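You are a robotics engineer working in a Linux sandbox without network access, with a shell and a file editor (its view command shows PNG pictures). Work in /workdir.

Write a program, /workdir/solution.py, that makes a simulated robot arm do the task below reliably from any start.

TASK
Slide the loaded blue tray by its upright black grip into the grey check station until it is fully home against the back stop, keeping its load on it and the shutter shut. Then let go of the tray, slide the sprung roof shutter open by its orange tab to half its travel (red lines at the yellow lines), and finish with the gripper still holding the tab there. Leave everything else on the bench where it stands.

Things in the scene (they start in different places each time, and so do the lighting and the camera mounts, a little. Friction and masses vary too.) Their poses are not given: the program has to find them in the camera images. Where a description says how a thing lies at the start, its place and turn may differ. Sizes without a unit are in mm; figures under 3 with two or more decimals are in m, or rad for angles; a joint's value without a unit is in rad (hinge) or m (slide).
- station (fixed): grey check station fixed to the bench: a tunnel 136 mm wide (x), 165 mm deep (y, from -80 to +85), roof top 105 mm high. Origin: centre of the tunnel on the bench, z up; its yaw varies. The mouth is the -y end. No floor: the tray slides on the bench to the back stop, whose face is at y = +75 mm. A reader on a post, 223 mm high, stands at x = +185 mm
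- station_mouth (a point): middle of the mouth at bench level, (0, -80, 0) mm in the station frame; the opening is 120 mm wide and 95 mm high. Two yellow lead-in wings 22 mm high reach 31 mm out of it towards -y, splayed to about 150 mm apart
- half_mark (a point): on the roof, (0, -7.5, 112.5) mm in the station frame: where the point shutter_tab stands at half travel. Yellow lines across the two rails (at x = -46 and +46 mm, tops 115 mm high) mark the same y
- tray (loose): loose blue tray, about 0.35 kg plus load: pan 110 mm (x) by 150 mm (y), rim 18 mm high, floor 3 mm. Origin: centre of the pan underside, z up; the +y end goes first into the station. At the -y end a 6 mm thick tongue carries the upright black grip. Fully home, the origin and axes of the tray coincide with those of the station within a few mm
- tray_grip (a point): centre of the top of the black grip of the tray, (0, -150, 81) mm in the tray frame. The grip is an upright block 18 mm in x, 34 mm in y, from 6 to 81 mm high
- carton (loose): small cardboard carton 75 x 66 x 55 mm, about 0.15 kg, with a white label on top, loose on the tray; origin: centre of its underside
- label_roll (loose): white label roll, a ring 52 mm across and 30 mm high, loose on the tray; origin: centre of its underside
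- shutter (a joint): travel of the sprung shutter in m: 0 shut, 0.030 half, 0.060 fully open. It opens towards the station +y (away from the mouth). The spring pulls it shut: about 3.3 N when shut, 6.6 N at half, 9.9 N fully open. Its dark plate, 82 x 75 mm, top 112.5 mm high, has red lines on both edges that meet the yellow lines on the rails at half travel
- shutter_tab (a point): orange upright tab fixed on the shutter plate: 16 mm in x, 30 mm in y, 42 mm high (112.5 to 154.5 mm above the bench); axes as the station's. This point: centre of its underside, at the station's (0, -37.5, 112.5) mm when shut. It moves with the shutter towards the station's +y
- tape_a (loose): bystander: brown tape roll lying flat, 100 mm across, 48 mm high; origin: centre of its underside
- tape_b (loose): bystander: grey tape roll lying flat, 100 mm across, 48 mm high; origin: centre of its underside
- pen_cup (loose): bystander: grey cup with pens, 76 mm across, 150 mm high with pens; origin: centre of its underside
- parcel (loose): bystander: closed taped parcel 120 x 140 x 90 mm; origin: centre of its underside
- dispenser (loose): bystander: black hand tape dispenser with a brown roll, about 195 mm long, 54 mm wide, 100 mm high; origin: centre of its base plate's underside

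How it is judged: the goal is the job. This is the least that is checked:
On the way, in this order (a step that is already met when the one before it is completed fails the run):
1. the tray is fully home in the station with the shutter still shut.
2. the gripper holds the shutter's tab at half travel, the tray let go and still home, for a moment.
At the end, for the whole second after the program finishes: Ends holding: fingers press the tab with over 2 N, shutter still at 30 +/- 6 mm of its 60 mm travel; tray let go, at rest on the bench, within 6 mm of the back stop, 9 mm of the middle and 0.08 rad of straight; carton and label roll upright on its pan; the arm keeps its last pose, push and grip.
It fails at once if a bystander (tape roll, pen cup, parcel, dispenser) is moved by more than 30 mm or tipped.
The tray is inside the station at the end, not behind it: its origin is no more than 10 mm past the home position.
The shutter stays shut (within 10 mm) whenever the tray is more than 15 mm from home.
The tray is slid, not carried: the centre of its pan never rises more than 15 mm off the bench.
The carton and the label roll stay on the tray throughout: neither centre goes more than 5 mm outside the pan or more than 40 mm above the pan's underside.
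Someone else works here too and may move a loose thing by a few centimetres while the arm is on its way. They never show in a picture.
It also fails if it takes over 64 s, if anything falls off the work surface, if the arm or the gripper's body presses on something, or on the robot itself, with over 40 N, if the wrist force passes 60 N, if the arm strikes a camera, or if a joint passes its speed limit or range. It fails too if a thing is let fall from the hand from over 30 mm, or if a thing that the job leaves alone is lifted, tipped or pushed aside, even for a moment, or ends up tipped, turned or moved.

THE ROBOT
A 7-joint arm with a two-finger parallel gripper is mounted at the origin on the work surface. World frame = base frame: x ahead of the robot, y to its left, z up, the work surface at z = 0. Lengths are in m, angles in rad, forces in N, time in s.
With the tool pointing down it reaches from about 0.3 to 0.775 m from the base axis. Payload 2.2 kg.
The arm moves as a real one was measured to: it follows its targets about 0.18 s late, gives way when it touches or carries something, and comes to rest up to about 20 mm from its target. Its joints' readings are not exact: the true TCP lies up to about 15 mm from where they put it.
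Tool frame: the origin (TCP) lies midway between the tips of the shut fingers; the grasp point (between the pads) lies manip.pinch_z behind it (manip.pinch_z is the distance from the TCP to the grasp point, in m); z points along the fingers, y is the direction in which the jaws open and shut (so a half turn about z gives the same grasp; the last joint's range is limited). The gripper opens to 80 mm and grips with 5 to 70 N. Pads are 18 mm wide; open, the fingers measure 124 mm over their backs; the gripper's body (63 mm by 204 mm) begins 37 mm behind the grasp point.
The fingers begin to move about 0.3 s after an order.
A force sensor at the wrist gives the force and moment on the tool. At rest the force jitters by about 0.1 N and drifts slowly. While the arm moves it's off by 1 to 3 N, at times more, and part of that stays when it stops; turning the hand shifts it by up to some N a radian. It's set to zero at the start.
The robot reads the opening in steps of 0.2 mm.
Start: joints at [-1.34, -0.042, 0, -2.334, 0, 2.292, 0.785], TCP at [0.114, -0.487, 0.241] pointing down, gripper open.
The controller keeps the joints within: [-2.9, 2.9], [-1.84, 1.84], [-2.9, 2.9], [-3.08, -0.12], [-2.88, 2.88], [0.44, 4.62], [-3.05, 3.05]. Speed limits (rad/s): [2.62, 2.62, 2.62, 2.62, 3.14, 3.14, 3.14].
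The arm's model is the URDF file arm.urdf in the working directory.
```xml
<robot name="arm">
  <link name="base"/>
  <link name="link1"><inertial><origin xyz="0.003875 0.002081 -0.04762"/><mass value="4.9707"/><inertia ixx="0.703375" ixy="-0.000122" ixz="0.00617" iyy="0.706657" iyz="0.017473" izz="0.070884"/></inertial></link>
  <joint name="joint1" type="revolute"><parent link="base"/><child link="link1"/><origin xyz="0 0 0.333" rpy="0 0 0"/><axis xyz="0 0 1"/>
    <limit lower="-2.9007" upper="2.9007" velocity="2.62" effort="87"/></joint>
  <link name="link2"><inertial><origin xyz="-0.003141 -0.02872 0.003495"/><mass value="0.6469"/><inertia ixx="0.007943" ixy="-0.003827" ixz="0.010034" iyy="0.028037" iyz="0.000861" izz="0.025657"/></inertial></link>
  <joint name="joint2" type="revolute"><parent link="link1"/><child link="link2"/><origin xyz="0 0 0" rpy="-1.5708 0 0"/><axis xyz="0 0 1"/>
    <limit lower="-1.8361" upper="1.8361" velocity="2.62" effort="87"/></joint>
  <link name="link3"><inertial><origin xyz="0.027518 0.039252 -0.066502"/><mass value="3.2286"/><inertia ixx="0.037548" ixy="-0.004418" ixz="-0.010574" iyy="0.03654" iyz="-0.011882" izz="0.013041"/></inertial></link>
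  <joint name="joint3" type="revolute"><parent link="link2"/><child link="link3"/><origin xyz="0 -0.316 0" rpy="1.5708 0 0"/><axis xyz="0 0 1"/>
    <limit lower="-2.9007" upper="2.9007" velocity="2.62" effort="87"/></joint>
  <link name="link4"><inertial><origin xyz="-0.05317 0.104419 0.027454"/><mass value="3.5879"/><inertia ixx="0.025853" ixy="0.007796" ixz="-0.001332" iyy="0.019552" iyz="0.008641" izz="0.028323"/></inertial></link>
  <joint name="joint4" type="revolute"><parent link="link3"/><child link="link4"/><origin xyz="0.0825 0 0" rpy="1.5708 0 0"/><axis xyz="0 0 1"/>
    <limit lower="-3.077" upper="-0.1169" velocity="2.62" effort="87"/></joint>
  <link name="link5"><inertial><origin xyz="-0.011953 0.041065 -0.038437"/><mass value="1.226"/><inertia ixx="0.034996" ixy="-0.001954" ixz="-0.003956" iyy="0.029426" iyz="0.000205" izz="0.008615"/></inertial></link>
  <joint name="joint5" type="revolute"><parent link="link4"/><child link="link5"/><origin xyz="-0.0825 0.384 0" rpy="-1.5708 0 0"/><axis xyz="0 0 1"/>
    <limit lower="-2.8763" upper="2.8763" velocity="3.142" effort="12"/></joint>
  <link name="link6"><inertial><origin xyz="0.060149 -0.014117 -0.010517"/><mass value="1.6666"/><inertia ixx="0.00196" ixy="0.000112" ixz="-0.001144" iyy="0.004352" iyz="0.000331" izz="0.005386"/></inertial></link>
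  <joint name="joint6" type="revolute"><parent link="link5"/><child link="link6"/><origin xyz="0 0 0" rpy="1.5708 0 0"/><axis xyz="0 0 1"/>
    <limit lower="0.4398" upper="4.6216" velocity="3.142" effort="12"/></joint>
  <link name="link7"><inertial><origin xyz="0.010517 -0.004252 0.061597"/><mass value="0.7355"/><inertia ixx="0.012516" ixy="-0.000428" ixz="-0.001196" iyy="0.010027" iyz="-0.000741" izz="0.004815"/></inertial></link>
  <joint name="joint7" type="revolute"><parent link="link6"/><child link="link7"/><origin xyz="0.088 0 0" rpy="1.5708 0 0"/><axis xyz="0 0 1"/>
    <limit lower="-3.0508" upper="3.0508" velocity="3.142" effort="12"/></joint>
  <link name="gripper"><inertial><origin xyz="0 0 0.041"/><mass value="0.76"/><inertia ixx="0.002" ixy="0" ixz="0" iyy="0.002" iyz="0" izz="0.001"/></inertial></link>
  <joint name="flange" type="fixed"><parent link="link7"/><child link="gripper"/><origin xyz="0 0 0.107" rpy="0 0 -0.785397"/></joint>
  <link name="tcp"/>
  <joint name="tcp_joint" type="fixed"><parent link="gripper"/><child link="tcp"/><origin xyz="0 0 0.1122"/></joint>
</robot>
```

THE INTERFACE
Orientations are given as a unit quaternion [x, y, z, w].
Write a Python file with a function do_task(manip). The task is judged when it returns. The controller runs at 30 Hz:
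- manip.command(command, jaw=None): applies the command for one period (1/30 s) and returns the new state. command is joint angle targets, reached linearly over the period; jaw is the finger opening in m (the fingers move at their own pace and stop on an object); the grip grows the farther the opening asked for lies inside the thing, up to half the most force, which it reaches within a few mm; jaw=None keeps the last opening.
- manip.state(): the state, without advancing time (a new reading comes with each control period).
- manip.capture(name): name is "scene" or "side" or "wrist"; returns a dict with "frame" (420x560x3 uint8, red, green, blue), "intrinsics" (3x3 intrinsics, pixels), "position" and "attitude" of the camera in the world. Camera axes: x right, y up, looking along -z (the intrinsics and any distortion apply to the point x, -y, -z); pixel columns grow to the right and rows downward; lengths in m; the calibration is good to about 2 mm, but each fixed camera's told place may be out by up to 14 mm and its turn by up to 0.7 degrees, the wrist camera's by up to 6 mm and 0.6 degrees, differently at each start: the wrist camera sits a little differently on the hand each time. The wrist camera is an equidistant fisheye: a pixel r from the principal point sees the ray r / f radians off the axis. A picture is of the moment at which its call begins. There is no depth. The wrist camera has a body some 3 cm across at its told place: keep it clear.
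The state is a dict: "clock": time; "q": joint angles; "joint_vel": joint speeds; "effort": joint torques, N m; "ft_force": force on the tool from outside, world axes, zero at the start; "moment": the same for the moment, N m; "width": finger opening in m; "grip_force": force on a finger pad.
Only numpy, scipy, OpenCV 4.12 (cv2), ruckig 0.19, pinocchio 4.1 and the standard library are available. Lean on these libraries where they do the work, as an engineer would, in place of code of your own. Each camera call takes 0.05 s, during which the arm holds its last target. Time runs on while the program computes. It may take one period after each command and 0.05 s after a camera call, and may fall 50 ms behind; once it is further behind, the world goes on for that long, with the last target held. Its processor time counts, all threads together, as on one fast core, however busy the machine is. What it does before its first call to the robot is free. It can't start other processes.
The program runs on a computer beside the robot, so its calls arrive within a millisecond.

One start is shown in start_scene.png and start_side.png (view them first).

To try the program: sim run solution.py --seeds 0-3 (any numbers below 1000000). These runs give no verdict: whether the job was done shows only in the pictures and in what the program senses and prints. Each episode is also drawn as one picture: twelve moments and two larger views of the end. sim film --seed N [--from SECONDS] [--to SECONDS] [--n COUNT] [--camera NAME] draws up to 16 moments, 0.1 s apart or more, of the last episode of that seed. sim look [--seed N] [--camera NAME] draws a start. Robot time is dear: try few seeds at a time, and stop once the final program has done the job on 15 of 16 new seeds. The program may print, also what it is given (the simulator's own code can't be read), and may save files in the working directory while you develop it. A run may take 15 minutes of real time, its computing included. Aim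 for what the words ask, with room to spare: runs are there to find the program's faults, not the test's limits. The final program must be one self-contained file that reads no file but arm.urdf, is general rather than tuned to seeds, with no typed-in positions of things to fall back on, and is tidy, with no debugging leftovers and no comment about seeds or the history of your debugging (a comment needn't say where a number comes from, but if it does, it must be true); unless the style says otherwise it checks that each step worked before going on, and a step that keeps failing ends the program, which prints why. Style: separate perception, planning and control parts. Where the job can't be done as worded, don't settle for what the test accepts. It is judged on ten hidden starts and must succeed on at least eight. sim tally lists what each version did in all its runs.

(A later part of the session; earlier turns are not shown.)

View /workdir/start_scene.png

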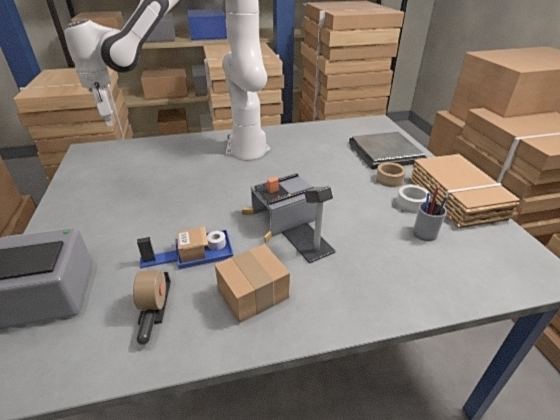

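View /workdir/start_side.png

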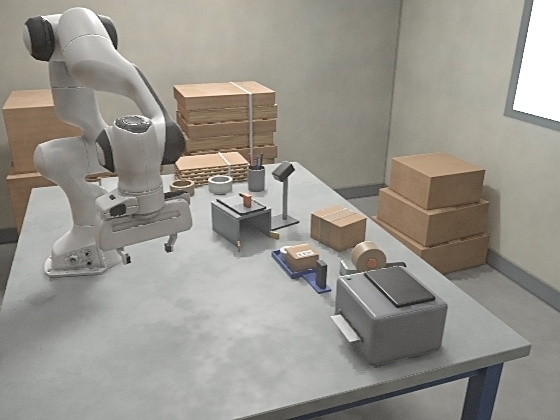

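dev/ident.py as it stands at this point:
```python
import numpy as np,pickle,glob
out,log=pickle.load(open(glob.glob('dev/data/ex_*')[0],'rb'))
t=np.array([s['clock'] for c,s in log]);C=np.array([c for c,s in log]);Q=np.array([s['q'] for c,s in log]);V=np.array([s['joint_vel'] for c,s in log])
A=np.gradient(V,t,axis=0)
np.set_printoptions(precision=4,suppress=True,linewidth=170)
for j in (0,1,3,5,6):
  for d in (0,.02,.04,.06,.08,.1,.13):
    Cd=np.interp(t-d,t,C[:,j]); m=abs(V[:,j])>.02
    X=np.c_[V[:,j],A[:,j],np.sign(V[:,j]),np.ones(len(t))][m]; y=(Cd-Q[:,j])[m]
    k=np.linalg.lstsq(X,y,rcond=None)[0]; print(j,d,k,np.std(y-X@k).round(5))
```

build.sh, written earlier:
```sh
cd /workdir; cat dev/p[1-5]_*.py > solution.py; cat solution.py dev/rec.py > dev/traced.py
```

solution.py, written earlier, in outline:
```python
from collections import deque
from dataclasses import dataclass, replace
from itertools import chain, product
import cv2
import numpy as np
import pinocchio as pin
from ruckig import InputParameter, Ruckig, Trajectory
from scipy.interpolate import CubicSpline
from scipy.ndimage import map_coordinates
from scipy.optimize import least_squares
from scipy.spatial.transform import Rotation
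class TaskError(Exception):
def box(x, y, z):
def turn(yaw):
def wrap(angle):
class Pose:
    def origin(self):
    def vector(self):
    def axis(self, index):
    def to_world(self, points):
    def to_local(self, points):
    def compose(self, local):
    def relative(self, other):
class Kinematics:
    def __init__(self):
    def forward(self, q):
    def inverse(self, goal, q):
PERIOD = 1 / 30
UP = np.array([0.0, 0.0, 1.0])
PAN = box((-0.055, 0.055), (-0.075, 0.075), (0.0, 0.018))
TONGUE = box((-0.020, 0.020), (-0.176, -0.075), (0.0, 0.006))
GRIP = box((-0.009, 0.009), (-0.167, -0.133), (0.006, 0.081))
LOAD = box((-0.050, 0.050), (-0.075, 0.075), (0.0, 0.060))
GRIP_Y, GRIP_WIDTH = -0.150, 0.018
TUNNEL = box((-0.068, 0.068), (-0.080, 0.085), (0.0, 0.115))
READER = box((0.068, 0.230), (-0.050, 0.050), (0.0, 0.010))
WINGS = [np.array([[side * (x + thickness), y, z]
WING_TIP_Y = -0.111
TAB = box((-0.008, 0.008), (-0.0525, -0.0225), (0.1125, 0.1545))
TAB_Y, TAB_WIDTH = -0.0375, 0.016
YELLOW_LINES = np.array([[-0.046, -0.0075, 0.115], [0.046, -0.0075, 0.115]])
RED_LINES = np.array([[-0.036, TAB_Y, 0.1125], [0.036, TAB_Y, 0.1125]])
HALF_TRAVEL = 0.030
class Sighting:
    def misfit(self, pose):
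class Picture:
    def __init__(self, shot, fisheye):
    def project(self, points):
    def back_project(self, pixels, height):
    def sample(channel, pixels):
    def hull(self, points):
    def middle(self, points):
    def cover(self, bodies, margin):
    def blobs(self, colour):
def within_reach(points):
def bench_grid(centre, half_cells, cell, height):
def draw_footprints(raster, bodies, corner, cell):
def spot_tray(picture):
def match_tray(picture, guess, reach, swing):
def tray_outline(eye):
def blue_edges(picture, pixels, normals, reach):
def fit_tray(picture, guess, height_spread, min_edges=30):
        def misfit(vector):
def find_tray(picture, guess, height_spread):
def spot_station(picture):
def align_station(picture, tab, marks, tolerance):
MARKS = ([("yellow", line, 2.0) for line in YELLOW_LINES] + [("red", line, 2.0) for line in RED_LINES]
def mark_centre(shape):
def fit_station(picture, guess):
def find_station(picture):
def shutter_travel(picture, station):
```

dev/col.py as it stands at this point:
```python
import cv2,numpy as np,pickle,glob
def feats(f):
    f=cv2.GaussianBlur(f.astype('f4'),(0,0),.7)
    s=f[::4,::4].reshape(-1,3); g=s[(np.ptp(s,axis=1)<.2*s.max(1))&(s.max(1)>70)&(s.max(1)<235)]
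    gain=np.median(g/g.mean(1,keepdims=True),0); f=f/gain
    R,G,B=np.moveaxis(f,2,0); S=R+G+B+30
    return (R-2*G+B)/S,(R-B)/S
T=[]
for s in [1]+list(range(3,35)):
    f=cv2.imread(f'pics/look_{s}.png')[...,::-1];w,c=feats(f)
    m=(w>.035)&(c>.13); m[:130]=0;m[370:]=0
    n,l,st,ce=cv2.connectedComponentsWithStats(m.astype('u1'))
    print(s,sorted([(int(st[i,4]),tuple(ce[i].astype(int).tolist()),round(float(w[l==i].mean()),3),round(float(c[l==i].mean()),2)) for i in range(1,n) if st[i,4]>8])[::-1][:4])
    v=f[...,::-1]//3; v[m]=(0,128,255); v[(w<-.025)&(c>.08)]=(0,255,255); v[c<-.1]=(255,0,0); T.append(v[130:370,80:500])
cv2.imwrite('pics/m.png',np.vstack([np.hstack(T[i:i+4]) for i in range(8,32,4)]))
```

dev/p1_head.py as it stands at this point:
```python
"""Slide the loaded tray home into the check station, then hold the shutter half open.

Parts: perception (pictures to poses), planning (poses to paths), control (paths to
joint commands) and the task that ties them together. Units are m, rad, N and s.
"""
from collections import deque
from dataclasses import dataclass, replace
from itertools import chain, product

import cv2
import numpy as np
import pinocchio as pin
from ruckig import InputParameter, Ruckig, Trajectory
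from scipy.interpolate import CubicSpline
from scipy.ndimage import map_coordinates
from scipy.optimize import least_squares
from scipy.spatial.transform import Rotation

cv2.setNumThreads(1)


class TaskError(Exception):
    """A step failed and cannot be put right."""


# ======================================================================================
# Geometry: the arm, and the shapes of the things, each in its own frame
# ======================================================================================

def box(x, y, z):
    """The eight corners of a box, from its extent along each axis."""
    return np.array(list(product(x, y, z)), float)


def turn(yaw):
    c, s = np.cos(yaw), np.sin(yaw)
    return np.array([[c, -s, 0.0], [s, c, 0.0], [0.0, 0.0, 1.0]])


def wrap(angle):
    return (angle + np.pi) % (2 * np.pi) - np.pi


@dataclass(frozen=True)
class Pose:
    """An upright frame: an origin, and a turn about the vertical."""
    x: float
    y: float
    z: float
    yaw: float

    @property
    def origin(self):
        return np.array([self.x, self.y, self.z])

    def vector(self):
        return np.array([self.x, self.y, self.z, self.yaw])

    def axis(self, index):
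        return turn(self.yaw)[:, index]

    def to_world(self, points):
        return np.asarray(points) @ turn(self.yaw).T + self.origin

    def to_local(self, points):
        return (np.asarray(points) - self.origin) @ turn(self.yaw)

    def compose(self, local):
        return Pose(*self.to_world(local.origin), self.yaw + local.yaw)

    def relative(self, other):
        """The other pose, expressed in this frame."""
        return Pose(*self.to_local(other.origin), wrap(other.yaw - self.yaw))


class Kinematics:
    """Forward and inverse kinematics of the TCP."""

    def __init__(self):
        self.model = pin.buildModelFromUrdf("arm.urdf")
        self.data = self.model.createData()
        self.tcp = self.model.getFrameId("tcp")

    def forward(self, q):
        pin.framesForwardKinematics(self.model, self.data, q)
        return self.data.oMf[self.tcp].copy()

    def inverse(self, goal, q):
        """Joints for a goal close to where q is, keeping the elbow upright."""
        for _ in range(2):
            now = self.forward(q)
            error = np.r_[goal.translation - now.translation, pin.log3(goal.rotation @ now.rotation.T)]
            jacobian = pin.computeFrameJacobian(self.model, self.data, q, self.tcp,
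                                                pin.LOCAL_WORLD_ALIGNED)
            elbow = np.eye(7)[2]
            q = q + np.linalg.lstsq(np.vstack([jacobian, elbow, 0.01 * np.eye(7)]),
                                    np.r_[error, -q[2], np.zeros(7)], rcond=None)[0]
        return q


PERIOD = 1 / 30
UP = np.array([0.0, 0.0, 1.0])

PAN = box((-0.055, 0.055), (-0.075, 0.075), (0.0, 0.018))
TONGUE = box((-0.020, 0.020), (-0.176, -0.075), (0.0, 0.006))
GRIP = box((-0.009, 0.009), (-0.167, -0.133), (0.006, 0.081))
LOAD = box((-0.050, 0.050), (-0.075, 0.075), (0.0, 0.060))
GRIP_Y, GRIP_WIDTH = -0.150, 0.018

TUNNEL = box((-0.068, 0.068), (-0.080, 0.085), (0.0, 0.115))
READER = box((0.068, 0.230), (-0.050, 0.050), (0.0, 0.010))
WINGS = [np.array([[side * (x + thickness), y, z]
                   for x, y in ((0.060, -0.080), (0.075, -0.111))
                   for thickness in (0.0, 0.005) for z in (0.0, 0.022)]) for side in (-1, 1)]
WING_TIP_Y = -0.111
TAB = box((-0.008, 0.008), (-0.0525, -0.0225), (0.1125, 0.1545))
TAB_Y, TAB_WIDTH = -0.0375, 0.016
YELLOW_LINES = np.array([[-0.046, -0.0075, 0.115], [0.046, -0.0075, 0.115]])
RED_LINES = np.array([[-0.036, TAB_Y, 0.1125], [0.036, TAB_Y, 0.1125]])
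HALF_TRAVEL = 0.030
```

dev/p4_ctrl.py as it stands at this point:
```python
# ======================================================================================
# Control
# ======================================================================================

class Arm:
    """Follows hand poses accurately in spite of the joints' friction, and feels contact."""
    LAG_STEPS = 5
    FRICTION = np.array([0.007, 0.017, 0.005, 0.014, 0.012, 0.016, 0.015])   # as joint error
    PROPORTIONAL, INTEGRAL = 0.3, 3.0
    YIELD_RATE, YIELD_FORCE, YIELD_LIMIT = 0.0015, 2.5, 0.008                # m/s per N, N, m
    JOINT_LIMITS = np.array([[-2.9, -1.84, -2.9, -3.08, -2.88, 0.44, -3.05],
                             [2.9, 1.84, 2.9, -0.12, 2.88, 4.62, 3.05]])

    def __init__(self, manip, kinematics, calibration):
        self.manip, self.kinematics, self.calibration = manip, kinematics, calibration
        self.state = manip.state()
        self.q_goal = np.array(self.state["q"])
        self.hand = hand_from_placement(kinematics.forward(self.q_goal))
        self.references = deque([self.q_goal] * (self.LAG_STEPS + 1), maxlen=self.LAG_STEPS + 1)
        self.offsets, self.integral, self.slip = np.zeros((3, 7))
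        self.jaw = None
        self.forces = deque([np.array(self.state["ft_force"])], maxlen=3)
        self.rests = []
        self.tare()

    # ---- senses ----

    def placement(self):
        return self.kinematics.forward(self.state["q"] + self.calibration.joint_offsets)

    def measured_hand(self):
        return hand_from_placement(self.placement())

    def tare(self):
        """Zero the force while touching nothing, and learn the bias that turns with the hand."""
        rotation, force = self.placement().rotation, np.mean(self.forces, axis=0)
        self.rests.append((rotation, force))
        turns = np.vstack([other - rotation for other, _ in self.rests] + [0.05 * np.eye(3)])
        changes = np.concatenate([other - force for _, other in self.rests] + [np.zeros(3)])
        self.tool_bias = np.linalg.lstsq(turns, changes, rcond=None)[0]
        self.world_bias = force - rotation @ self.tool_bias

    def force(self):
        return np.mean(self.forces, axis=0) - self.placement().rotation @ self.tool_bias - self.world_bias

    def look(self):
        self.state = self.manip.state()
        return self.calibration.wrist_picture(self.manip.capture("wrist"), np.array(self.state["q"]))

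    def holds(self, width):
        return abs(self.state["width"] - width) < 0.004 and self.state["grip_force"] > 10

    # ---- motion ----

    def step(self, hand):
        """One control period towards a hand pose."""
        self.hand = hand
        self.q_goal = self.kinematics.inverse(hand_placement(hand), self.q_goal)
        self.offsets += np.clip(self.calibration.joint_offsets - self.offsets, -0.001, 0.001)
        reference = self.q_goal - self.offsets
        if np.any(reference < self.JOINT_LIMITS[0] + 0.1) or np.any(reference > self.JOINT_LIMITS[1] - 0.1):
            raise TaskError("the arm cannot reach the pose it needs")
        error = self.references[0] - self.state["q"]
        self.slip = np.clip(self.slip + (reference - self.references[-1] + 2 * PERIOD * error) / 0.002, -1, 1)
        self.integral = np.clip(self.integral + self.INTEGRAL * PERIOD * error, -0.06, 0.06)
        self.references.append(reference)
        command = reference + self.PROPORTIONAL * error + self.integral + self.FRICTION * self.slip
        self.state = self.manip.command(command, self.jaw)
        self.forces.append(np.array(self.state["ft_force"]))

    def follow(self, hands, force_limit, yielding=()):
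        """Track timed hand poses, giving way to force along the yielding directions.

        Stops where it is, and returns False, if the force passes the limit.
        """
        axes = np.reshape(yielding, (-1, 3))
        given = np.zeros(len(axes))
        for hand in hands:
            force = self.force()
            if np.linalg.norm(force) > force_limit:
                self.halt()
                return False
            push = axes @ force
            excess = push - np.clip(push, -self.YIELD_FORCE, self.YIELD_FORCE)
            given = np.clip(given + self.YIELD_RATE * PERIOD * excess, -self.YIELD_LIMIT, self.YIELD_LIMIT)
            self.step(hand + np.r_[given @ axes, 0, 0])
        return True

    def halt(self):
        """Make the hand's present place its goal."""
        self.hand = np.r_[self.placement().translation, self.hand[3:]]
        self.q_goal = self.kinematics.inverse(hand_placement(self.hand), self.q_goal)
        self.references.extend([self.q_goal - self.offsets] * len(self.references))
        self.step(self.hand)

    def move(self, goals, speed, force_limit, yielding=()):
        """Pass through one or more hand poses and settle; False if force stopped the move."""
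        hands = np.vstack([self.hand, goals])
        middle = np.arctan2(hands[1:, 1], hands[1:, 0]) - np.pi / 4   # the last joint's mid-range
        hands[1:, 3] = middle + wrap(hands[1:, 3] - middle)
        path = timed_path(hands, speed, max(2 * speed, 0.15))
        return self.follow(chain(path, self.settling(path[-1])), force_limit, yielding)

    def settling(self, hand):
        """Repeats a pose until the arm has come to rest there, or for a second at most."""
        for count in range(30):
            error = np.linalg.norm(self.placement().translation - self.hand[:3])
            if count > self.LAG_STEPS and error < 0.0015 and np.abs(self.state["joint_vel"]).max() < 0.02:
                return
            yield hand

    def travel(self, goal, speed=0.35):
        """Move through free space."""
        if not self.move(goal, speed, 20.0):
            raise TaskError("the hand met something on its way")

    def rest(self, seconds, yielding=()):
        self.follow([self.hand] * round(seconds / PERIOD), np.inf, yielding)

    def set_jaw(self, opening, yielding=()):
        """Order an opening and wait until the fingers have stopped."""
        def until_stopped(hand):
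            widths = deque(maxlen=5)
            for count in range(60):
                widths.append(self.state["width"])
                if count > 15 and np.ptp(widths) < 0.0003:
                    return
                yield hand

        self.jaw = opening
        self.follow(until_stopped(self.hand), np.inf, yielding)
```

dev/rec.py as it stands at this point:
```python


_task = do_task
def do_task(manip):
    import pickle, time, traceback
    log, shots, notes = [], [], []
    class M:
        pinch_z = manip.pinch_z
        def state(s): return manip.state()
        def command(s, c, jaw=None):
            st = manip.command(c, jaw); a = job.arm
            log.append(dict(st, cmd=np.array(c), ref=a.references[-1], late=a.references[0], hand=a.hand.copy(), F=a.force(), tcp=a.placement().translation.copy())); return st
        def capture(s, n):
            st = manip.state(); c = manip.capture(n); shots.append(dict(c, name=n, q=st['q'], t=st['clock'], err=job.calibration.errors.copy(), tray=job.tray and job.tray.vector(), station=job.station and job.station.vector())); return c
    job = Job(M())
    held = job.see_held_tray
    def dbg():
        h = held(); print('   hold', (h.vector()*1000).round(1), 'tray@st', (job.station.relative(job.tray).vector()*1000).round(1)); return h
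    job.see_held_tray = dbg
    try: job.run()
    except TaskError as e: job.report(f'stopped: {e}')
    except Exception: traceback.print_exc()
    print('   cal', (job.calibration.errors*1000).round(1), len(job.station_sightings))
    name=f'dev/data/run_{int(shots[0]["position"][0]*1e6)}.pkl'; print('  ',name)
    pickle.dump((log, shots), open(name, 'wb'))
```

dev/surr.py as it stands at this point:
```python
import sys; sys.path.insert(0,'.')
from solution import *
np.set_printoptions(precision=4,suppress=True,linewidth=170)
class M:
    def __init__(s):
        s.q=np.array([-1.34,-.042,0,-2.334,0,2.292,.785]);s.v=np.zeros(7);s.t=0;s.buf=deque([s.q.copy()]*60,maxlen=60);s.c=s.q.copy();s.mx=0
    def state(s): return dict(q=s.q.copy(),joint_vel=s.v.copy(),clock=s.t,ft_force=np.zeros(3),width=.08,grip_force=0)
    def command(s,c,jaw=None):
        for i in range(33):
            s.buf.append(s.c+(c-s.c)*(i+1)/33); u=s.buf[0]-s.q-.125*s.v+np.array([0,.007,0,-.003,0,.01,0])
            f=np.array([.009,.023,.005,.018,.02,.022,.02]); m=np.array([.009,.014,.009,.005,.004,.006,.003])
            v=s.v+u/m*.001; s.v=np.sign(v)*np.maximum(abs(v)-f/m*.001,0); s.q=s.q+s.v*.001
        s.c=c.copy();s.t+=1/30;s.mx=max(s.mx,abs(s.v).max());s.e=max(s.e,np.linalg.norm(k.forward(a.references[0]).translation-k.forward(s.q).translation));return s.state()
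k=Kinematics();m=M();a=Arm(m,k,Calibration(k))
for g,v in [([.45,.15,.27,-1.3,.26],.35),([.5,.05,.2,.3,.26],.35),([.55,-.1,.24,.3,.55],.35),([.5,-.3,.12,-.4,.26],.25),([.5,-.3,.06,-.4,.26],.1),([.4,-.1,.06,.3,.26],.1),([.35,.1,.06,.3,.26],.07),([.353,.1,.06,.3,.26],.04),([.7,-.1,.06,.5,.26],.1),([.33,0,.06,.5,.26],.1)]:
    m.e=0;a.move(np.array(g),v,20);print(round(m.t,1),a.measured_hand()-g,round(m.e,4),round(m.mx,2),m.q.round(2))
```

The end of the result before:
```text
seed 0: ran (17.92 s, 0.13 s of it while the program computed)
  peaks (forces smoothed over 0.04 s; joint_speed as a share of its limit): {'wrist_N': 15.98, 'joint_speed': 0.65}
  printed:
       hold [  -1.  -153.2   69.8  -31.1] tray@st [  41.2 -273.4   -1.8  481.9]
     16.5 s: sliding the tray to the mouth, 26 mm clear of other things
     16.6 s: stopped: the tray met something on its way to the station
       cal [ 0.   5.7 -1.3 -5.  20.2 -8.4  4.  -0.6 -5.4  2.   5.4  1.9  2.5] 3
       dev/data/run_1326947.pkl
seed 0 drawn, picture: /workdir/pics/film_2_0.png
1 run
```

```bash
cd /workdir; cat > dev/show.py <<'E'
import sys,pickle; sys.path.insert(0,'.')
from solution import *
np.set_printoptions(precision=1,suppress=True,linewidth=200)
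log,shots=pickle.load(open(f'dev/data/run_{sys.argv[1]}.pkl','rb'))
t0,t1,st=float(sys.argv[2]),float(sys.argv[3]),int(sys.argv[4])
for s in [s for s in log if t0<=s['clock']<=t1][::st]:
    print('%.2f'%s['clock'],s['hand']*1000,(s['tcp']-s['hand'][:3])*1000,'e',(s['late']-s['q'])*1000,'F',s['F'],'w%.1f g%.0f'%(s['width']*1000,s['grip_force']))
ims=[]
for c in shots:
    if c['name']!='wrist':continue
    im=np.ascontiguousarray(c['frame'][...,::-1]);cv2.putText(im,'%.1f'%c['t'],(5,20),0,.7,(0,255,255),2);ims.append(im)
while len(ims)%3: ims.append(ims[0]*0)
cv2.imwrite('pics/m.png',np.vstack([np.hstack(ims[i:i+3]) for i in range(0,len(ims),3)]))
E
python3 dev/show.py 1326947 12 17 3
```

View /workdir/pics/m.png

```text
12.00 [ 510.8 -191.5  126.   143.9  260. ] [-8.7 14.2 28.9] e [ 1.6 13.   0.5 14.4  1.1 -3.1 -2.1] F [ 0.5 -0.7  0.2] w70.1 g0
12.10 [ 512.1 -195.1  119.4  142.9  260. ] [-6.8  8.7 15.6] e [ 2.9 -3.2  0.5  6.2  0.4 -4.7  1. ] F [-0.1 -0.8 -0.8] w70.1 g0
12.20 [ 512.6 -196.6  116.6  142.4  260. ] [-3.9  3.6  2.5] e [  2.6 -17.9   0.5  -4.1   0.2  -4.8   1.9] F [ 0.  -0.4 -1.3] w70.1 g0
12.30 [ 512.7 -197.   116.   142.3  260. ] [-0.7  0.1 -6.1] e [  1.7 -26.6   0.2 -13.6   0.2  -2.8   1.2] F [-0.1 -0.3 -0.6] w70.1 g0
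12.40 [ 512.7 -197.   116.   142.3  260. ] [ 2.4 -1.4 -7.7] e [  0.7 -24.7  -0.5 -19.7   0.3  -0.8   0.2] F [-0.1  0.2 -1.2] w70.1 g0
12.50 [ 512.7 -197.   116.   142.3  260. ] [ 6.1 -2.  -2.3] e [  0.5 -14.2  -2.2 -21.1   0.1  -0.5  -0.1] F [-0.6  0.6 -0.3] w70.1 g0
12.60 [ 512.7 -197.   116.   142.3  260. ] [ 7.9 -1.9  3. ] e [  0.5  -5.1  -3.3 -18.9   0.1  -0.5  -0.1] F [-0.   1.   0.6] w70.1 g0
12.70 [ 512.7 -197.   116.   142.3  260. ] [ 7.  -1.4  4.7] e [  0.6  -0.5  -3.3 -13.1   0.1  -0.5  -0.1] F [-0.   0.2  0.8] w70.1 g0
12.80 [ 512.7 -197.   116.   142.3  260. ] [ 4.4 -0.4  3.2] e [ 1.   0.  -3.3 -6.4  0.1 -0.5 -0.1] F [-0.2 -0.1  0.5] w70.1 g0
12.90 [ 512.7 -197.   116.   142.3  260. ] [1.5 0.4 0.9] e [ 2.1  0.  -3.3 -0.7  0.1 -0.5 -0.1] F [-0.4  0.3  0.2] w70.1 g0
13.00 [ 512.7 -197.   116.   142.3  260. ] [-0.4  0.5 -0.4] e [ 3.2  0.  -3.3  1.9  0.1 -0.5 -0.1] F [-0.2  0.1  0. ] w70.1 g0
13.15 [ 512.7 -197.   115.9  142.3  260. ] [-0.9  0.2 -0.6] e [ 3.7  0.  -3.2  2.1  0.1 -0.5 -0.1] F [0.1 0.  0.1] w70.1 g0
13.25 [ 512.7 -196.9  114.9  142.3  260. ] [-0.9  0.2  0.4] e [ 3.7  0.1 -3.2  2.1  0.1 -0.5 -0.1] F [0.2 0.1 0.1] w70.1 g0
13.35 [ 512.7 -196.9  112.4  142.4  260. ] [-0.9  0.1  2.9] e [ 3.7  0.5 -3.2  2.5  0.3  0.1 -0.3] F [0.2 0.  0.2] w70.1 g0
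13.45 [ 512.8 -196.7  107.9  142.4  260. ] [-2.3  0.7  5.5] e [ 3.8 -1.  -3.2  4.9  1.1  2.8 -1.2] F [0.4 0.1 0.8] w70.1 g0
13.55 [ 512.8 -196.6  101.5  142.5  260. ] [-4.3  1.7  7.1] e [ 3.8 -3.7 -3.2  5.1  2.2  8.6 -2. ] F [-0.5  0.7  0.4] w70.1 g0
13.65 [ 512.9 -196.4   93.7  142.6  260. ] [-4.9  2.  10.4] e [ 3.7 -1.8 -3.2  5.1  1.7  8.3 -1.1] F [-0.3  0.5 -0.3] w70.1 g0
13.75 [ 512.9 -196.1   85.3  142.7  260. ] [-2.8  1.  15.5] e [ 3.4  4.9 -3.2  5.3  1.1  3.3 -0.7] F [-0.2  0.3 -0.1] w70.1 g0
13.85 [ 513.  -195.9   77.2  142.9  260. ] [-0.9  0.2 19.8] e [ 3.  11.5 -3.2  5.7  1.   2.4 -1.4] F [-0.1 -0.   0.6] w70.1 g0
13.95 [ 513.  -195.7   70.1  143.   260. ] [-0.2  0.2 20.5] e [ 2.7 13.7 -3.2  6.2  1.1  2.7 -1.9] F [-0.4 -0.2  0.5] w70.1 g0
14.05 [ 513.1 -195.6   64.8  143.   260. ] [-0.4  0.5 16.8] e [ 2.5 10.3 -3.2  6.   1.2  1.4 -1.7] F [-0.6  0.1  1. ] w70.1 g0
14.15 [ 513.1 -195.5   61.5  143.1  260. ] [-0.8  0.6 10.2] e [ 2.4  3.  -3.2  4.   1.3 -1.2 -1. ] F [-0.1  0.4  0.5] w70.1 g0
14.25 [ 513.1 -195.4   60.   143.1  260. ] [-0.8  0.6  3. ] e [ 2.5 -4.9 -3.2  0.4  1.3 -3.2 -0.3] F [-0.1  0.5 -0.3] w70.1 g0
14.35 [ 513.1 -195.4   59.6  143.1  260. ] [-0.4  0.4 -2. ] e [  2.6 -10.1  -3.2  -3.6   1.2  -3.3  -0. ] F [ 0.   0.1 -0.5] w70.1 g0
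14.45 [ 513.1 -195.4   59.6  143.1  260. ] [ 0.5 -0.  -3.6] e [  2.3 -10.5  -2.7  -6.7   1.   -2.    0.1] F [ 0.1  0.1 -0.5] w70.1 g0
14.55 [ 513.1 -195.4   59.6  143.1  260. ] [ 2.7 -1.  -2. ] e [  1.7  -8.9  -2.1 -11.8   0.6  -1.7   0.3] F [-0.2  0.4 -0.1] w70.1 g0
14.65 [ 513.1 -195.4   59.6  143.1  260. ] [ 5.2 -1.9  1.6] e [  1.   -2.7  -1.7 -12.7   0.1  -1.7   0.3] F [ 0.2  0.1 -0.3] w70.1 g0
14.75 [ 513.1 -195.4   59.6  143.1  260. ] [ 6.1 -2.2  4.1] e [  0.3   0.8  -1.3 -10.9  -0.3  -1.6   0.3] F [ 0.1 -0.   0.6] w70.1 g0
14.85 [ 513.1 -195.4   59.6  143.1  260. ] [ 4.4 -1.2  3.2] e [-0.1  0.9 -1.  -5.8 -0.4 -1.   0.3] F [0.1 0.1 0.6] w70.1 g0
14.95 [ 513.1 -195.4   59.6  143.1  260. ] [1.2 0.1 1. ] e [-0.3  0.9 -0.7  0.5 -0.4 -0.1  0.3] F [-0.2 -0.2 -0.3] w70.1 g0
15.05 [ 513.1 -195.4   59.6  143.1  260. ] [-1.3  1.1 -0.7] e [-0.2  0.9 -0.4  4.5 -0.4  0.5  0.3] F [-0.4  0.1 -0.3] w70.1 g0
15.15 [ 513.1 -195.4   59.6  143.1  260. ] [-2.3  1.3 -1.3] e [-0.2  0.9  0.   5.3 -0.4  0.5  0.3] F [-0.3  0.2  0. ] w70.1 g0
15.25 [ 513.1 -195.4   59.6  143.1  260. ] [-2.4  1.1 -1.3] e [-0.2  1.   0.4  5.3 -0.4  0.5  0.3] F [-0.1  0.2  0.1] w70.1 g0
15.35 [ 513.1 -195.4   59.6  143.1  260. ] [-2.1  0.8 -0.8] e [-0.2  1.6  0.6  4.  -0.4  0.5  0.3] F [-0.1  0.2 -0. ] w70.1 g0
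15.50 [ 513.1 -195.4   59.6  143.1  260. ] [-0.1 -0.1  0.6] e [-0.2  1.8  0.6 -4.  -0.4  0.5  0.3] F [-0.2 -0.1  0. ] w70.1 g0
15.60 [ 513.1 -195.4   59.6  143.1  260. ] [ 3.6 -1.8  3.3] e [-0.2  1.8  0.6 -7.8 -0.4  0.5  0.3] F [ 0.2 -0.1  0.3] w70.1 g0
15.70 [ 513.1 -195.4   59.6  143.1  260. ] [ 3.9 -1.9  3.5] e [-0.3  1.5  0.6 -7.6 -0.4  0.5  0.3] F [ 0.3 -0.   0.2] w70.1 g0
15.80 [ 513.1 -195.4   59.6  143.1  260. ] [ 2.5 -1.2  2.3] e [-0.2  0.7  0.6 -2.8 -0.4  1.3  0.3] F [0.7 0.  0.6] w68.9 g0
15.90 [ 513.1 -195.4   59.6  143.1  260. ] [-2.2  0.8 -1.6] e [-0.2 -1.7  0.6  7.  -0.4  1.4  0.3] F [0.6 0.4 0.3] w60.7 g0
16.00 [ 513.1 -195.4   59.6  143.1  260. ] [-6.9  2.9 -6.1] e [-0.2 -5.2  0.6 12.6 -0.4  1.4  0.3] F [-0.1  0.4 -0.5] w50.9 g0
16.10 [ 513.1 -195.4   59.6  143.1  260. ] [-7.4  3.1 -7. ] e [-0.3 -5.4  0.6 10.2 -0.4  1.1  0.3] F [-0.5  0.3 -0.5] w41.0 g0
16.20 [ 513.1 -195.4   59.6  143.1  260. ] [-1.9  0.6 -3. ] e [-0.3 -3.2  0.6 -3.5 -0.4 -1.4  0.3] F [-0.5  0.3 -1. ] w31.0 g0
16.30 [ 513.1 -195.4   59.6  143.1  260. ] [ 6.4 -3.1  5. ] e [ -0.3   4.4   0.6 -15.   -0.4  -1.4   0.3] F [ 0.1 -0.4 -0.9] w21.1 g0
16.40 [ 513.1 -195.4   59.6  143.1  260. ] [ 9.6 -4.4 10.2] e [ -0.4   9.    0.6 -15.2  -0.4  -1.2   0.8] F [-0.2 -0.6 -0.9] w17.8 g34
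16.55 [ 513.1 -195.4   59.6  143.1  260. ] [ 7.3 -3.5  8.4] e [-0.4  9.5  1.1 -9.3 -0.4  0.2  0.8] F [ 1.2 -1.9  2.1] w17.8 g35
```

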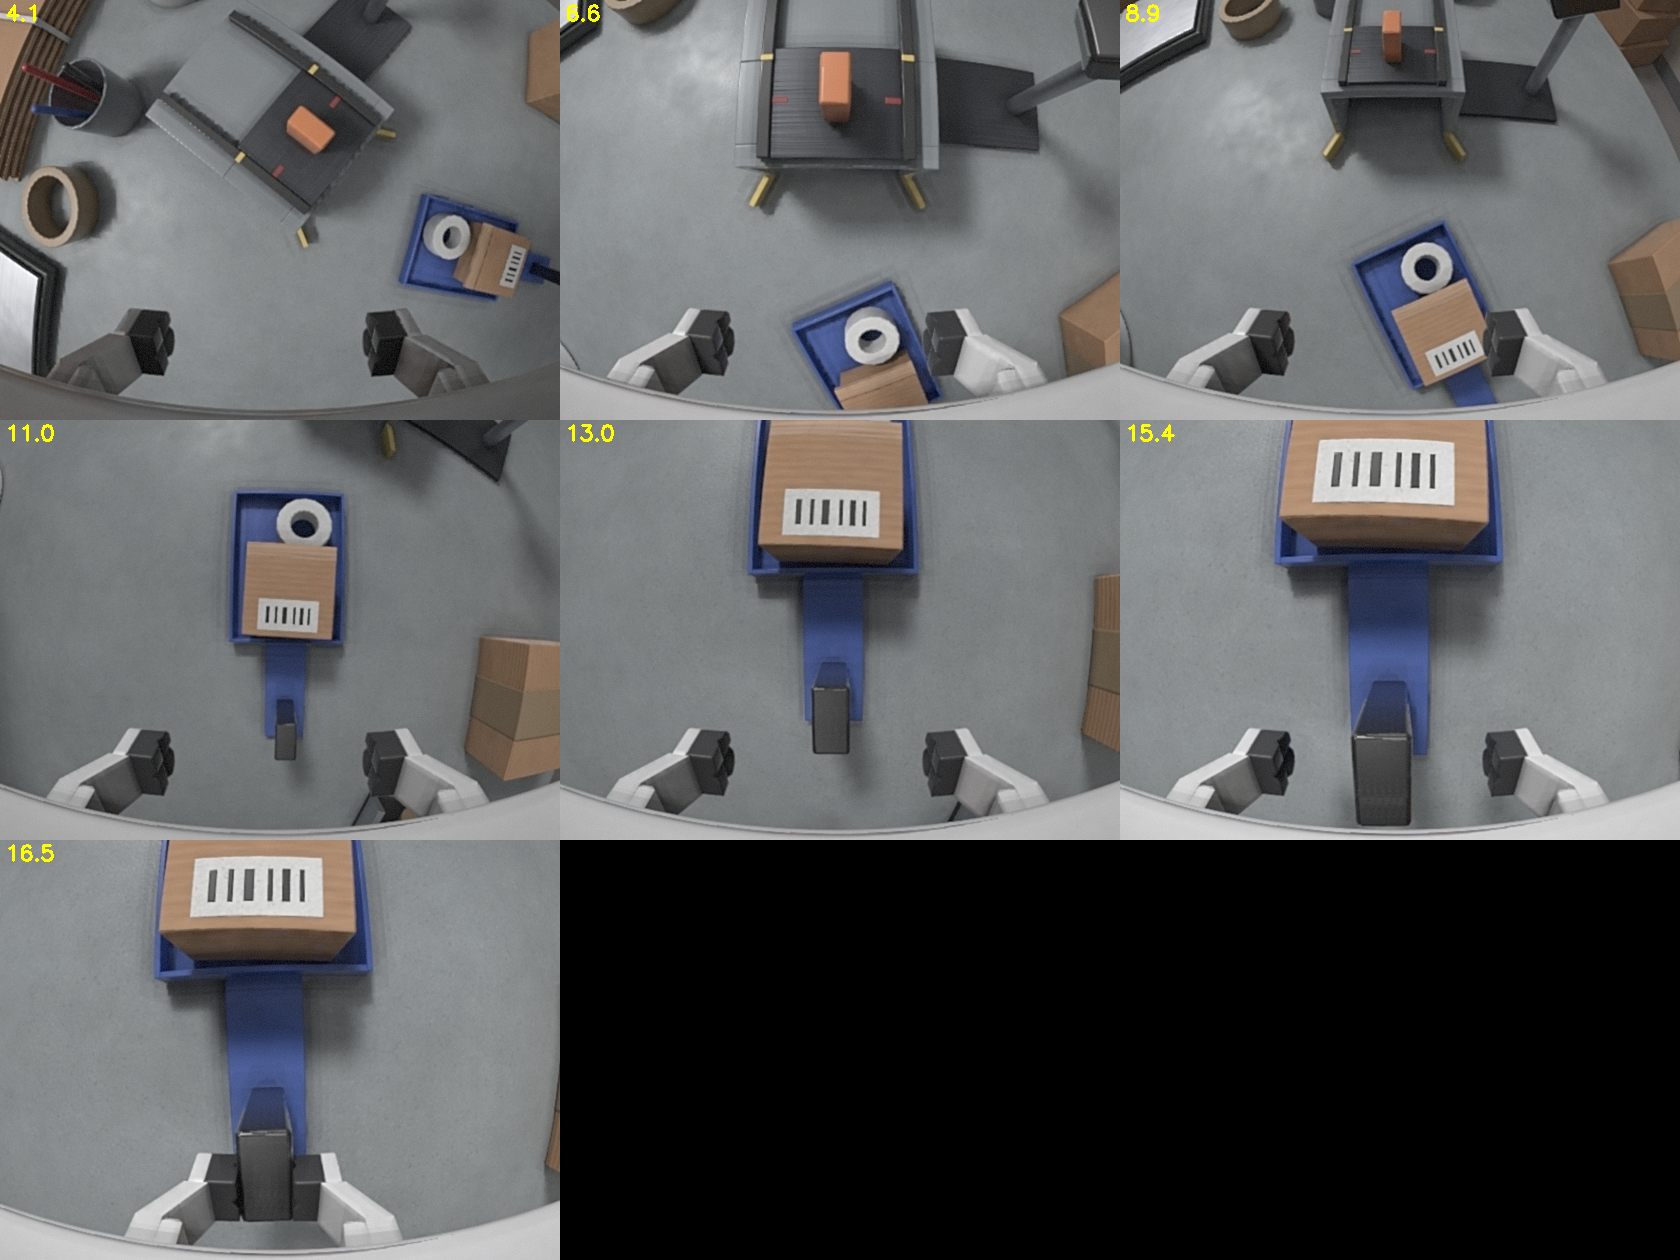

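```bash
cd /workdir; cat > dev/ident.py <<'E'
import numpy as np,pickle,glob,pinocchio as pin
from scipy.optimize import lsq_linear
from scipy.interpolate import CubicSpline
np.set_printoptions(precision=2,suppress=True,linewidth=170)
m=pin.buildModelFromUrdf('arm.urdf');d=m.createData();F=m.getFrameId('tcp')
L=[[dict(s,cmd=c) for c,s in pickle.load(open(glob.glob('dev/data/ex_*')[0],'rb'))[1]],pickle.load(open('dev/data/run_1326947.pkl','rb'))[0]]
for delay in (0,.015,.03,.045,.06,.075,.09):
  X=[];Y=[];JJ=[]
  for log in L:
    t=np.array([s['clock'] for s in log]);C=np.array([s['cmd'] for s in log]);Q=np.array([s['q'] for s in log]);V=np.array([s['joint_vel'] for s in log])
    A=np.gradient(V,t,axis=0); Cd=np.array([np.interp(t-delay,t,C[:,j]) for j in range(7)]).T
    for i in range(2,len(t)-2):
        if t[i+1]-t[i-2]>.11: continue
        J=pin.computeFrameJacobian(m,d,Q[i],m.getFrameId('gripper'),pin.LOCAL_WORLD_ALIGNED);e=Cd[i]-Q[i];v=V[i]
        tau=pin.rnea(m,d,Q[i],v,A[i]).copy();g=pin.computeGeneralizedGravity(m,d,Q[i]).copy();tau-=g
        T=J[:3].T@J[:3];R=J[3:].T@J[3:]
        row=np.hstack([np.diag(e),np.c_[T@e,R@e],-np.diag(v),-np.c_[T@v,R@v],-np.diag(np.sign(v)),np.eye(7),-np.diag(A[i])])
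        for j in range(7):
            if (abs(V[i-1:i+2,j])>.025).all(): X.append(row[j]);Y.append(tau[j]);JJ.append(j)
  X=np.array(X);Y=np.array(Y);JJ=np.array(JJ)
  for name,kq in (('droid',np.array([40,30,50,25,35,25,10,750,15.])),('droid400',np.array([40,30,50,25,35,25,10,400,15.]))):
    k=np.linalg.lstsq(X[:,9:],Y-X[:,:9]@kq,rcond=None)[0]; k=np.r_[kq,k]; r=X@k-Y
    print(delay,name,np.array([r[JJ==j].std() for j in range(7)]),'D',k[9:18],'F',k[18:25],'b',k[25:32],'arm',k[32:])
E
python3 dev/ident.py
```

```text
0 droid [0.57 1.3  0.29 1.13 0.17 0.45 0.12] D [   8.33    8.53 -116.97    9.23    5.14    5.06    1.5   104.24    3.1 ] F [1.68 1.12 5.91 1.38 0.83 0.34 0.54] b [ 0.23  2.21 -1.03 -2.7  -0.07 -0.5  -0.08] arm [2.55 2.03 5.99 1.11 0.37 0.08 0.23]
0 droid400 [0.35 0.71 0.12 0.61 0.17 0.2  0.12] D [  8.17   7.95 -42.44   7.84   5.16   3.73   1.52  50.53   3.08] F [1.14 0.91 2.93 0.86 0.83 0.53 0.53] b [ 0.18  1.3  -0.15 -1.54 -0.04 -0.16 -0.07] arm [1.17 1.05 2.41 0.73 0.36 0.21 0.23]
0.015 droid [0.46 1.02 0.24 0.9  0.13 0.39 0.09] D [  7.36   7.94 -92.95   8.47   4.69   4.64   1.41  98.16   2.83] F [1.52 1.22 4.86 1.45 0.83 0.38 0.53] b [ 0.24  2.23 -0.89 -2.67 -0.05 -0.49 -0.07] arm [2.12 1.73 5.06 0.88 0.3  0.06 0.18]
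0.015 droid400 [0.27 0.54 0.09 0.47 0.13 0.14 0.09] D [  7.35   7.45 -28.77   7.25   4.71   3.35   1.41  47.57   2.83] F [1.04 0.97 2.32 0.91 0.83 0.55 0.53] b [ 0.18  1.31 -0.08 -1.53 -0.03 -0.16 -0.07] arm [0.9  0.84 1.86 0.57 0.29 0.17 0.18]
0.03 droid [0.35 0.77 0.19 0.7  0.09 0.33 0.06] D [  6.38   7.36 -68.92   7.71   4.23   4.21   1.32  92.07   2.56] F [1.36 1.33 3.82 1.51 0.83 0.41 0.52] b [ 0.24  2.24 -0.76 -2.65 -0.04 -0.48 -0.06] arm [1.69 1.43 4.13 0.65 0.22 0.03 0.13]
0.03 droid400 [0.19 0.38 0.06 0.34 0.09 0.09 0.06] D [  6.54   6.96 -15.11   6.65   4.26   2.97   1.3   44.61   2.58] F [0.94 1.03 1.71 0.95 0.82 0.57 0.52] b [ 0.19  1.32 -0.02 -1.52 -0.03 -0.15 -0.07] arm [0.64 0.64 1.32 0.42 0.22 0.14 0.13]
0.045 droid [0.28 0.57 0.15 0.54 0.06 0.29 0.03] D [  5.49   6.77 -49.37   7.04   3.76   3.8    1.21  84.86   2.29] F [1.23 1.43 2.99 1.55 0.83 0.43 0.51] b [ 0.24  2.25 -0.65 -2.61 -0.02 -0.47 -0.06] arm [1.32 1.16 3.34 0.45 0.16 0.02 0.09]
0.045 droid400 [0.13 0.27 0.04 0.24 0.07 0.06 0.03] D [ 5.77  6.46 -4.13  6.11  3.79  2.6   1.18 41.    2.33] F [0.87 1.09 1.23 0.98 0.82 0.58 0.51] b [ 0.19  1.33  0.03 -1.5  -0.02 -0.14 -0.06] arm [0.41 0.45 0.87 0.28 0.15 0.11 0.09]
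0.06 droid [0.24 0.47 0.11 0.42 0.05 0.26 0.02] D [  4.62   6.19 -31.18   6.4    3.28   3.4    1.11  77.34   2.03] F [1.11 1.53 2.22 1.59 0.83 0.45 0.5 ] b [ 0.24  2.26 -0.56 -2.57 -0.01 -0.46 -0.05] arm [ 0.97  0.9   2.6   0.25  0.1  -0.    0.06]
0.06 droid400 [0.09 0.24 0.02 0.18 0.05 0.04 0.02] D [ 5.01  5.96  6.05  5.58  3.32  2.23  1.05 37.2   2.08] F [0.8  1.15 0.79 1.   0.82 0.59 0.51] b [ 0.19  1.34  0.08 -1.48 -0.01 -0.14 -0.06] arm [0.19 0.26 0.44 0.15 0.09 0.08 0.06]
0.075 droid [0.22 0.5  0.08 0.35 0.06 0.24 0.03] D [  3.81   5.63 -16.03   5.84   2.8    3.01   0.99  69.08   1.77] F [1.02 1.62 1.6  1.59 0.83 0.46 0.5 ] b [ 0.25  2.27 -0.48 -2.53  0.   -0.44 -0.05] arm [ 0.67  0.66  1.96  0.07  0.05 -0.02  0.02]
0.075 droid400 [0.08 0.3  0.02 0.17 0.05 0.04 0.02] D [ 4.28  5.47 14.43  5.1   2.83  1.86  0.92 32.97  1.84] F [0.75 1.2  0.44 1.01 0.81 0.6  0.51] b [ 0.19  1.35  0.11 -1.47 -0.01 -0.13 -0.06] arm [-0.    0.09  0.08  0.03  0.04  0.06  0.02]
0.09 droid [0.23 0.61 0.06 0.32 0.07 0.22 0.05] D [ 3.04  5.09 -3.28  5.35  2.3   2.61  0.87 60.22  1.51] F [0.95 1.7  1.1  1.58 0.83 0.47 0.49] b [ 0.25  2.29 -0.42 -2.5   0.01 -0.43 -0.05] arm [ 0.41  0.44  1.42 -0.09  0.   -0.04 -0.01]
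0.09 droid400 [0.1  0.39 0.03 0.19 0.06 0.05 0.03] D [ 3.58  4.99 21.42  4.66  2.33  1.5   0.79 28.39  1.6 ] F [0.71 1.24 0.16 1.01 0.81 0.61 0.5 ] b [ 0.19  1.36  0.13 -1.45 -0.   -0.12 -0.06] arm [-0.17 -0.06 -0.23 -0.08 -0.    0.03 -0.01]
```

```bash
cd /workdir; python3 - <<'E'
h=open('dev/p1_head.py').read()
h=h.replace('''    def inverse(self''','''    def jacobian(self, q, frame):
        return pin.computeFrameJacobian(self.model, self.data, q, frame, pin.LOCAL_WORLD_ALIGNED)

    def inverse(self''').replace('''            jacobian = pin.computeFrameJacobian(self.model, self.data, q, self.tcp,
                                                pin.LOCAL_WORLD_ALIGNED)
            elbow = np.eye(7)[2]
            q = q + np.linalg.lstsq(np.vstack([jacobian, elbow, 0.01 * np.eye(7)]),
                                    np.r_[error, -q[2], np.zeros(7)], rcond=None)[0]
''','''            system = np.vstack([self.jacobian(q, self.tcp), np.eye(7)[2], 0.01 * np.eye(7)])
            q = q + np.linalg.lstsq(system, np.r_[error, -q[2], np.zeros(7)], rcond=None)[0]
''').replace('''getFrameId("tcp")
''','''getFrameId("tcp")
        self.flange = self.model.getFrameId("gripper")
''')
open('dev/p1_head.py','w').write(h)
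c=open('dev/p4_ctrl.py').read()
a=c.index("class Arm:"); b=c.index("        self.jaw = None")
c=c[:a]+'''class Servo:
    """Turns a stream of joint goals into commands that the soft, sticky arm follows closely.

    The feedforward inverts a spring, damper and friction model that matches logged motions
    of the arm; an integrator takes up the rest.
    """
    JOINT_SPRING = np.diag([40.0, 30, 50, 25, 35, 25, 10])
    JOINT_DAMPER = np.diag([4.0, 6, 5, 5, 3, 2, 1])
    FLANGE_SPRING = np.diag([400.0, 400, 400, 15, 15, 15])
    FLANGE_DAMPER = np.diag([37.0, 37, 37, 2, 2, 2])
    FRICTION = np.array([0.75, 1.15, 0.6, 1.0, 0.8, 0.6, 0.5])
    LOAD = np.array([-0.2, -1.35, -0.1, 1.5, 0.0, 0.15, 0.05])
    FRICTION_SHARE, INTEGRAL_GAIN, DEAD_BAND = 0.85, 2.5, 0.0007
    LAG_STEPS = 4

    def __init__(self, kinematics, q):
        self.kinematics = kinematics
        self.goals = deque(maxlen=self.LAG_STEPS + 1)
        self.restart(q)

    def restart(self, q):
        """Stand at q, giving up any push that has been built up."""
        self.goals.extend([q] * self.goals.maxlen)
        self.integral, self.sliding = np.zeros((2, 7))

    def command(self, goal, q):
        self.goals.append(goal)
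        before, now = self.goals[-3], self.goals[-2]
        speed, acceleration = (goal - before) / (2 * PERIOD), (goal - 2 * now + before) / PERIOD ** 2
        error = self.goals[0] - q
        error -= np.clip(error, -self.DEAD_BAND, self.DEAD_BAND)
        self.integral = np.clip(self.integral + self.INTEGRAL_GAIN * PERIOD * error, -0.08, 0.08)
        self.sliding = np.clip(self.sliding + (goal - now) / 0.0007, -1, 1)

        model, data = self.kinematics.model, self.kinematics.data
        jacobian = self.kinematics.jacobian(now, self.kinematics.flange)
        spring = self.JOINT_SPRING + jacobian.T @ self.FLANGE_SPRING @ jacobian
        damper = self.JOINT_DAMPER + jacobian.T @ self.FLANGE_DAMPER @ jacobian
        torque = (pin.crba(model, data, now) @ acceleration + damper @ speed + self.LOAD
                  + self.FRICTION_SHARE * self.FRICTION * self.sliding)
        return now + self.integral + np.linalg.solve(spring, torque)


class Arm:
    """Moves the hand along paths, feels contact, works the fingers and takes wrist pictures."""
    YIELD_RATE, YIELD_FORCE, YIELD_LIMIT = 0.003, 2.5, 0.008    # m/s per N, N, m
    JOINT_LOW = np.array([-2.9, -1.84, -2.9, -3.08, -2.88, 0.44, -3.05]) + 0.1
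    JOINT_HIGH = np.array([2.9, 1.84, 2.9, -0.12, 2.88, 4.62, 3.05]) - 0.1

    def __init__(self, manip, kinematics, calibration):
        self.manip, self.kinematics, self.calibration = manip, kinematics, calibration
        self.state = manip.state()
        self.q_goal = np.array(self.state["q"])
        self.hand = hand_from_placement(kinematics.forward(self.q_goal))
        self.servo = Servo(kinematics, self.q_goal)
        self.offsets = np.zeros(7)    # the calibration's joint offsets, blended in gradually
'''+c[b:]
a=c.index("        self.offsets += np.clip"); b=c.index("        self.forces.append")
c=c[:a]+'''        if np.any(self.q_goal < self.JOINT_LOW) or np.any(self.q_goal > self.JOINT_HIGH):
            raise TaskError("the arm cannot reach the pose it needs")
        self.offsets += np.clip(self.calibration.joint_offsets - self.offsets, -0.0005, 0.0005)
        command = self.servo.command(self.q_goal - self.offsets, self.state["q"])
        self.state = self.manip.command(command, self.jaw)
'''+c[b:]
c=c.replace("self.references.extend([self.q_goal - self.offsets] * len(self.references))","self.servo.restart(self.q_goal - self.offsets)").replace("count > self.LAG_STEPS","count > Servo.LAG_STEPS")
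open('dev/p4_ctrl.py','w').write(c)
r=open('dev/rec.py').read().replace("a.references[-1]","a.servo.goals[-1]").replace("a.references[0]","a.servo.goals[1]")
open('dev/rec.py','w').write(r)
E
sh dev/build.sh
cat > dev/surr.py <<'E'
import sys; sys.path.insert(0,'.')
from solution import *
np.set_printoptions(precision=1,suppress=True,linewidth=170)
k2=Kinematics();S=Servo
class M:
    def __init__(s,fs,ls):
        s.q=np.array([-1.34,-.042,0,-2.334,0,2.292,.785]);s.v=np.zeros(7);s.t=0;s.buf=deque([s.q.copy()]*22,maxlen=22);s.c=s.q.copy();s.mx=0;s.fs=fs;s.ls=ls;s.e=0
    def state(s): return dict(q=s.q.copy(),joint_vel=s.v.copy(),clock=s.t,ft_force=np.zeros(3),width=.08,grip_force=0)
    def command(s,c,jaw=None):
        h=1/300;J=k2.jacobian(s.q,k2.flange);K=S.JOINT_SPRING+J.T@S.FLANGE_SPRING@J;D=S.JOINT_DAMPER+J.T@S.FLANGE_DAMPER@J
        Mm=pin.crba(k2.model,k2.data,s.q)+.06*np.eye(7);A=np.linalg.inv(Mm+h*D);f=S.FRICTION*s.fs*h;p=np.zeros(7)
        for i in range(10):
            s.buf.append(s.c+(c-s.c)*(i+1)/10); v=A@(Mm@s.v+h*(K@(s.buf[0]-s.q)-S.LOAD*s.ls)+p)
            for _ in range(3):
                for j in range(7):
                    n=min(max(p[j]-v[j]/A[j,j],-f[j]),f[j]); v+=A[:,j]*(n-p[j]);p[j]=n
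            s.v=v;s.q=s.q+v*h
        s.c=c.copy();s.t+=1/30;s.mx=max(s.mx,abs(s.v).max());s.e=max(s.e,np.linalg.norm(k.forward(a.servo.goals[1]).translation-k.forward(s.q).translation));return s.state()
k=Kinematics()
for share,ki,db in [(.85,2.5,.0007),(.85,1.5,.0007),(.7,2.5,.0007),(.85,3.5,.001)]:
  S.FRICTION_SHARE,S.INTEGRAL_GAIN,S.DEAD_BAND=share,ki,db
  for fs,ls in ((1,1),(.75,.7),(1.3,1.3)):
    m=M(fs,ls);a=Arm(m,k,Calibration(k));E=[];T=[];W=[]
    for g,v in [([.45,.15,.27,-1.3,.26],.35),([.5,.05,.2,.3,.26],.35),([.55,-.1,.24,.3,.55],.35),([.5,-.3,.12,-.4,.26],.25),([.5,-.3,.06,-.4,.26],.1),([.4,-.1,.06,.3,.26],.1),([.35,.1,.06,.3,.26],.07),([.353,.1,.06,.3,.26],.04)]:
        m.e=0;a.move(np.array(g),v,20);E.append(np.linalg.norm((a.measured_hand()-g)[:3]));T.append(m.e);m.e=0;a.rest(1.5);W.append(m.e)
    print(share,ki,fs,'t',round(m.t-12,1),'end',np.array(E)*1e3,'trk',np.array(T)*1e3,'rest',np.array(W)*1e3,round(m.mx,2))
E
python3 dev/surr.py
```

```text
0.85 2.5 1 t 19.0 end [0.8 0.5 0.7 0.4 0.3 0.4 0.2 1.1] trk [1.9 3.3 1.3 2.1 1.  1.9 0.6 1.4] rest [0.9 0.5 0.7 0.4 0.3 0.4 0.2 1.1] 2.17
0.85 2.5 0.75 t 19.1 end [0.6 0.7 1.  0.9 1.  0.4 0.3 1.2] trk [2.1 2.  2.  5.1 2.8 3.  0.4 1.2] rest [0.6 0.7 1.  0.9 0.9 0.4 0.3 1.2] 2.2
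0.85 2.5 1.3 t 20.0 end [1.6 0.6 0.7 0.8 0.5 0.8 0.5 1.4] trk [5.5 8.6 2.5 3.8 2.7 5.1 1.  3.2] rest [1.6 0.5 0.7 0.8 0.5 0.8 0.5 1.3] 2.18
0.85 1.5 1 t 19.0 end [0.6 0.2 0.6 0.7 0.6 0.4 0.4 1.2] trk [2.1 2.3 0.9 1.2 1.4 2.1 0.7 1.5] rest [0.6 0.3 0.6 0.7 0.5 0.4 0.4 1.2] 2.16
0.85 1.5 0.75 t 19.0 end [1.1 0.7 0.8 0.8 0.7 0.5 0.4 1.3] trk [2.1 2.4 1.4 3.1 1.7 1.7 0.5 1.3] rest [1.1 0.7 0.8 0.8 0.7 0.5 0.4 1.3] 2.17
0.85 1.5 1.3 t 19.8 end [0.9 0.8 0.8 1.4 0.9 0.6 0.6 1.4] trk [5.4 3.3 1.7 3.6 2.7 5.6 1.1 3.2] rest [0.9 0.8 0.8 1.3 0.9 0.6 0.6 1.4] 2.17
0.7 2.5 1 t 19.0 end [1.3 0.5 0.8 0.7 0.6 0.5 0.5 1.4] trk [3.7 5.3 1.5 2.6 1.9 3.5 0.8 2.4] rest [1.3 0.5 0.8 0.6 0.6 0.5 0.5 1.3] 2.17
0.7 2.5 0.75 t 19.0 end [0.8 0.6 0.9 0.2 0.3 0.4 0.2 0.4] trk [2.3 3.1 1.5 3.6 0.7 0.9 0.4 0.6] rest [0.9 0.6 0.9 0.2 0.3 0.4 0.2 0.4] 2.17
0.7 2.5 1.3 t 20.2 end [2.2 0.8 1.  0.5 0.5 0.9 0.7 1.5] trk [7.  9.8 3.7 5.1 3.8 6.6 1.1 3.4] rest [2.2 0.8 1.  1.1 0.5 0.9 0.7 1.3] 2.18
0.85 3.5 1 t 19.0 end [1.  0.5 0.7 0.5 0.4 0.6 0.4 1.2] trk [1.8 3.3 0.8 2.1 1.6 1.8 0.7 1.5] rest [1.  0.5 0.7 0.5 0.4 0.6 0.4 1.1] 2.18
0.85 3.5 0.75 t 19.3 end [0.6 0.8 1.3 0.8 0.9 0.7 0.2 1.2] trk [2.1 1.4 2.1 7.5 3.  3.7 0.5 1.2] rest [0.6 0.8 1.3 0.7 1.3 0.7 0.2 1.2] 2.21
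0.85 3.5 1.3 t 19.9 end [1.8 1.2 1.2 1.1 1.  0.6 0.7 1.5] trk [ 5.5 10.6  4.   3.3  2.4  5.1  1.1  3.2] rest [1.8 1.2 1.2 1.  1.  0.6 0.7 1.4] 2.19
```

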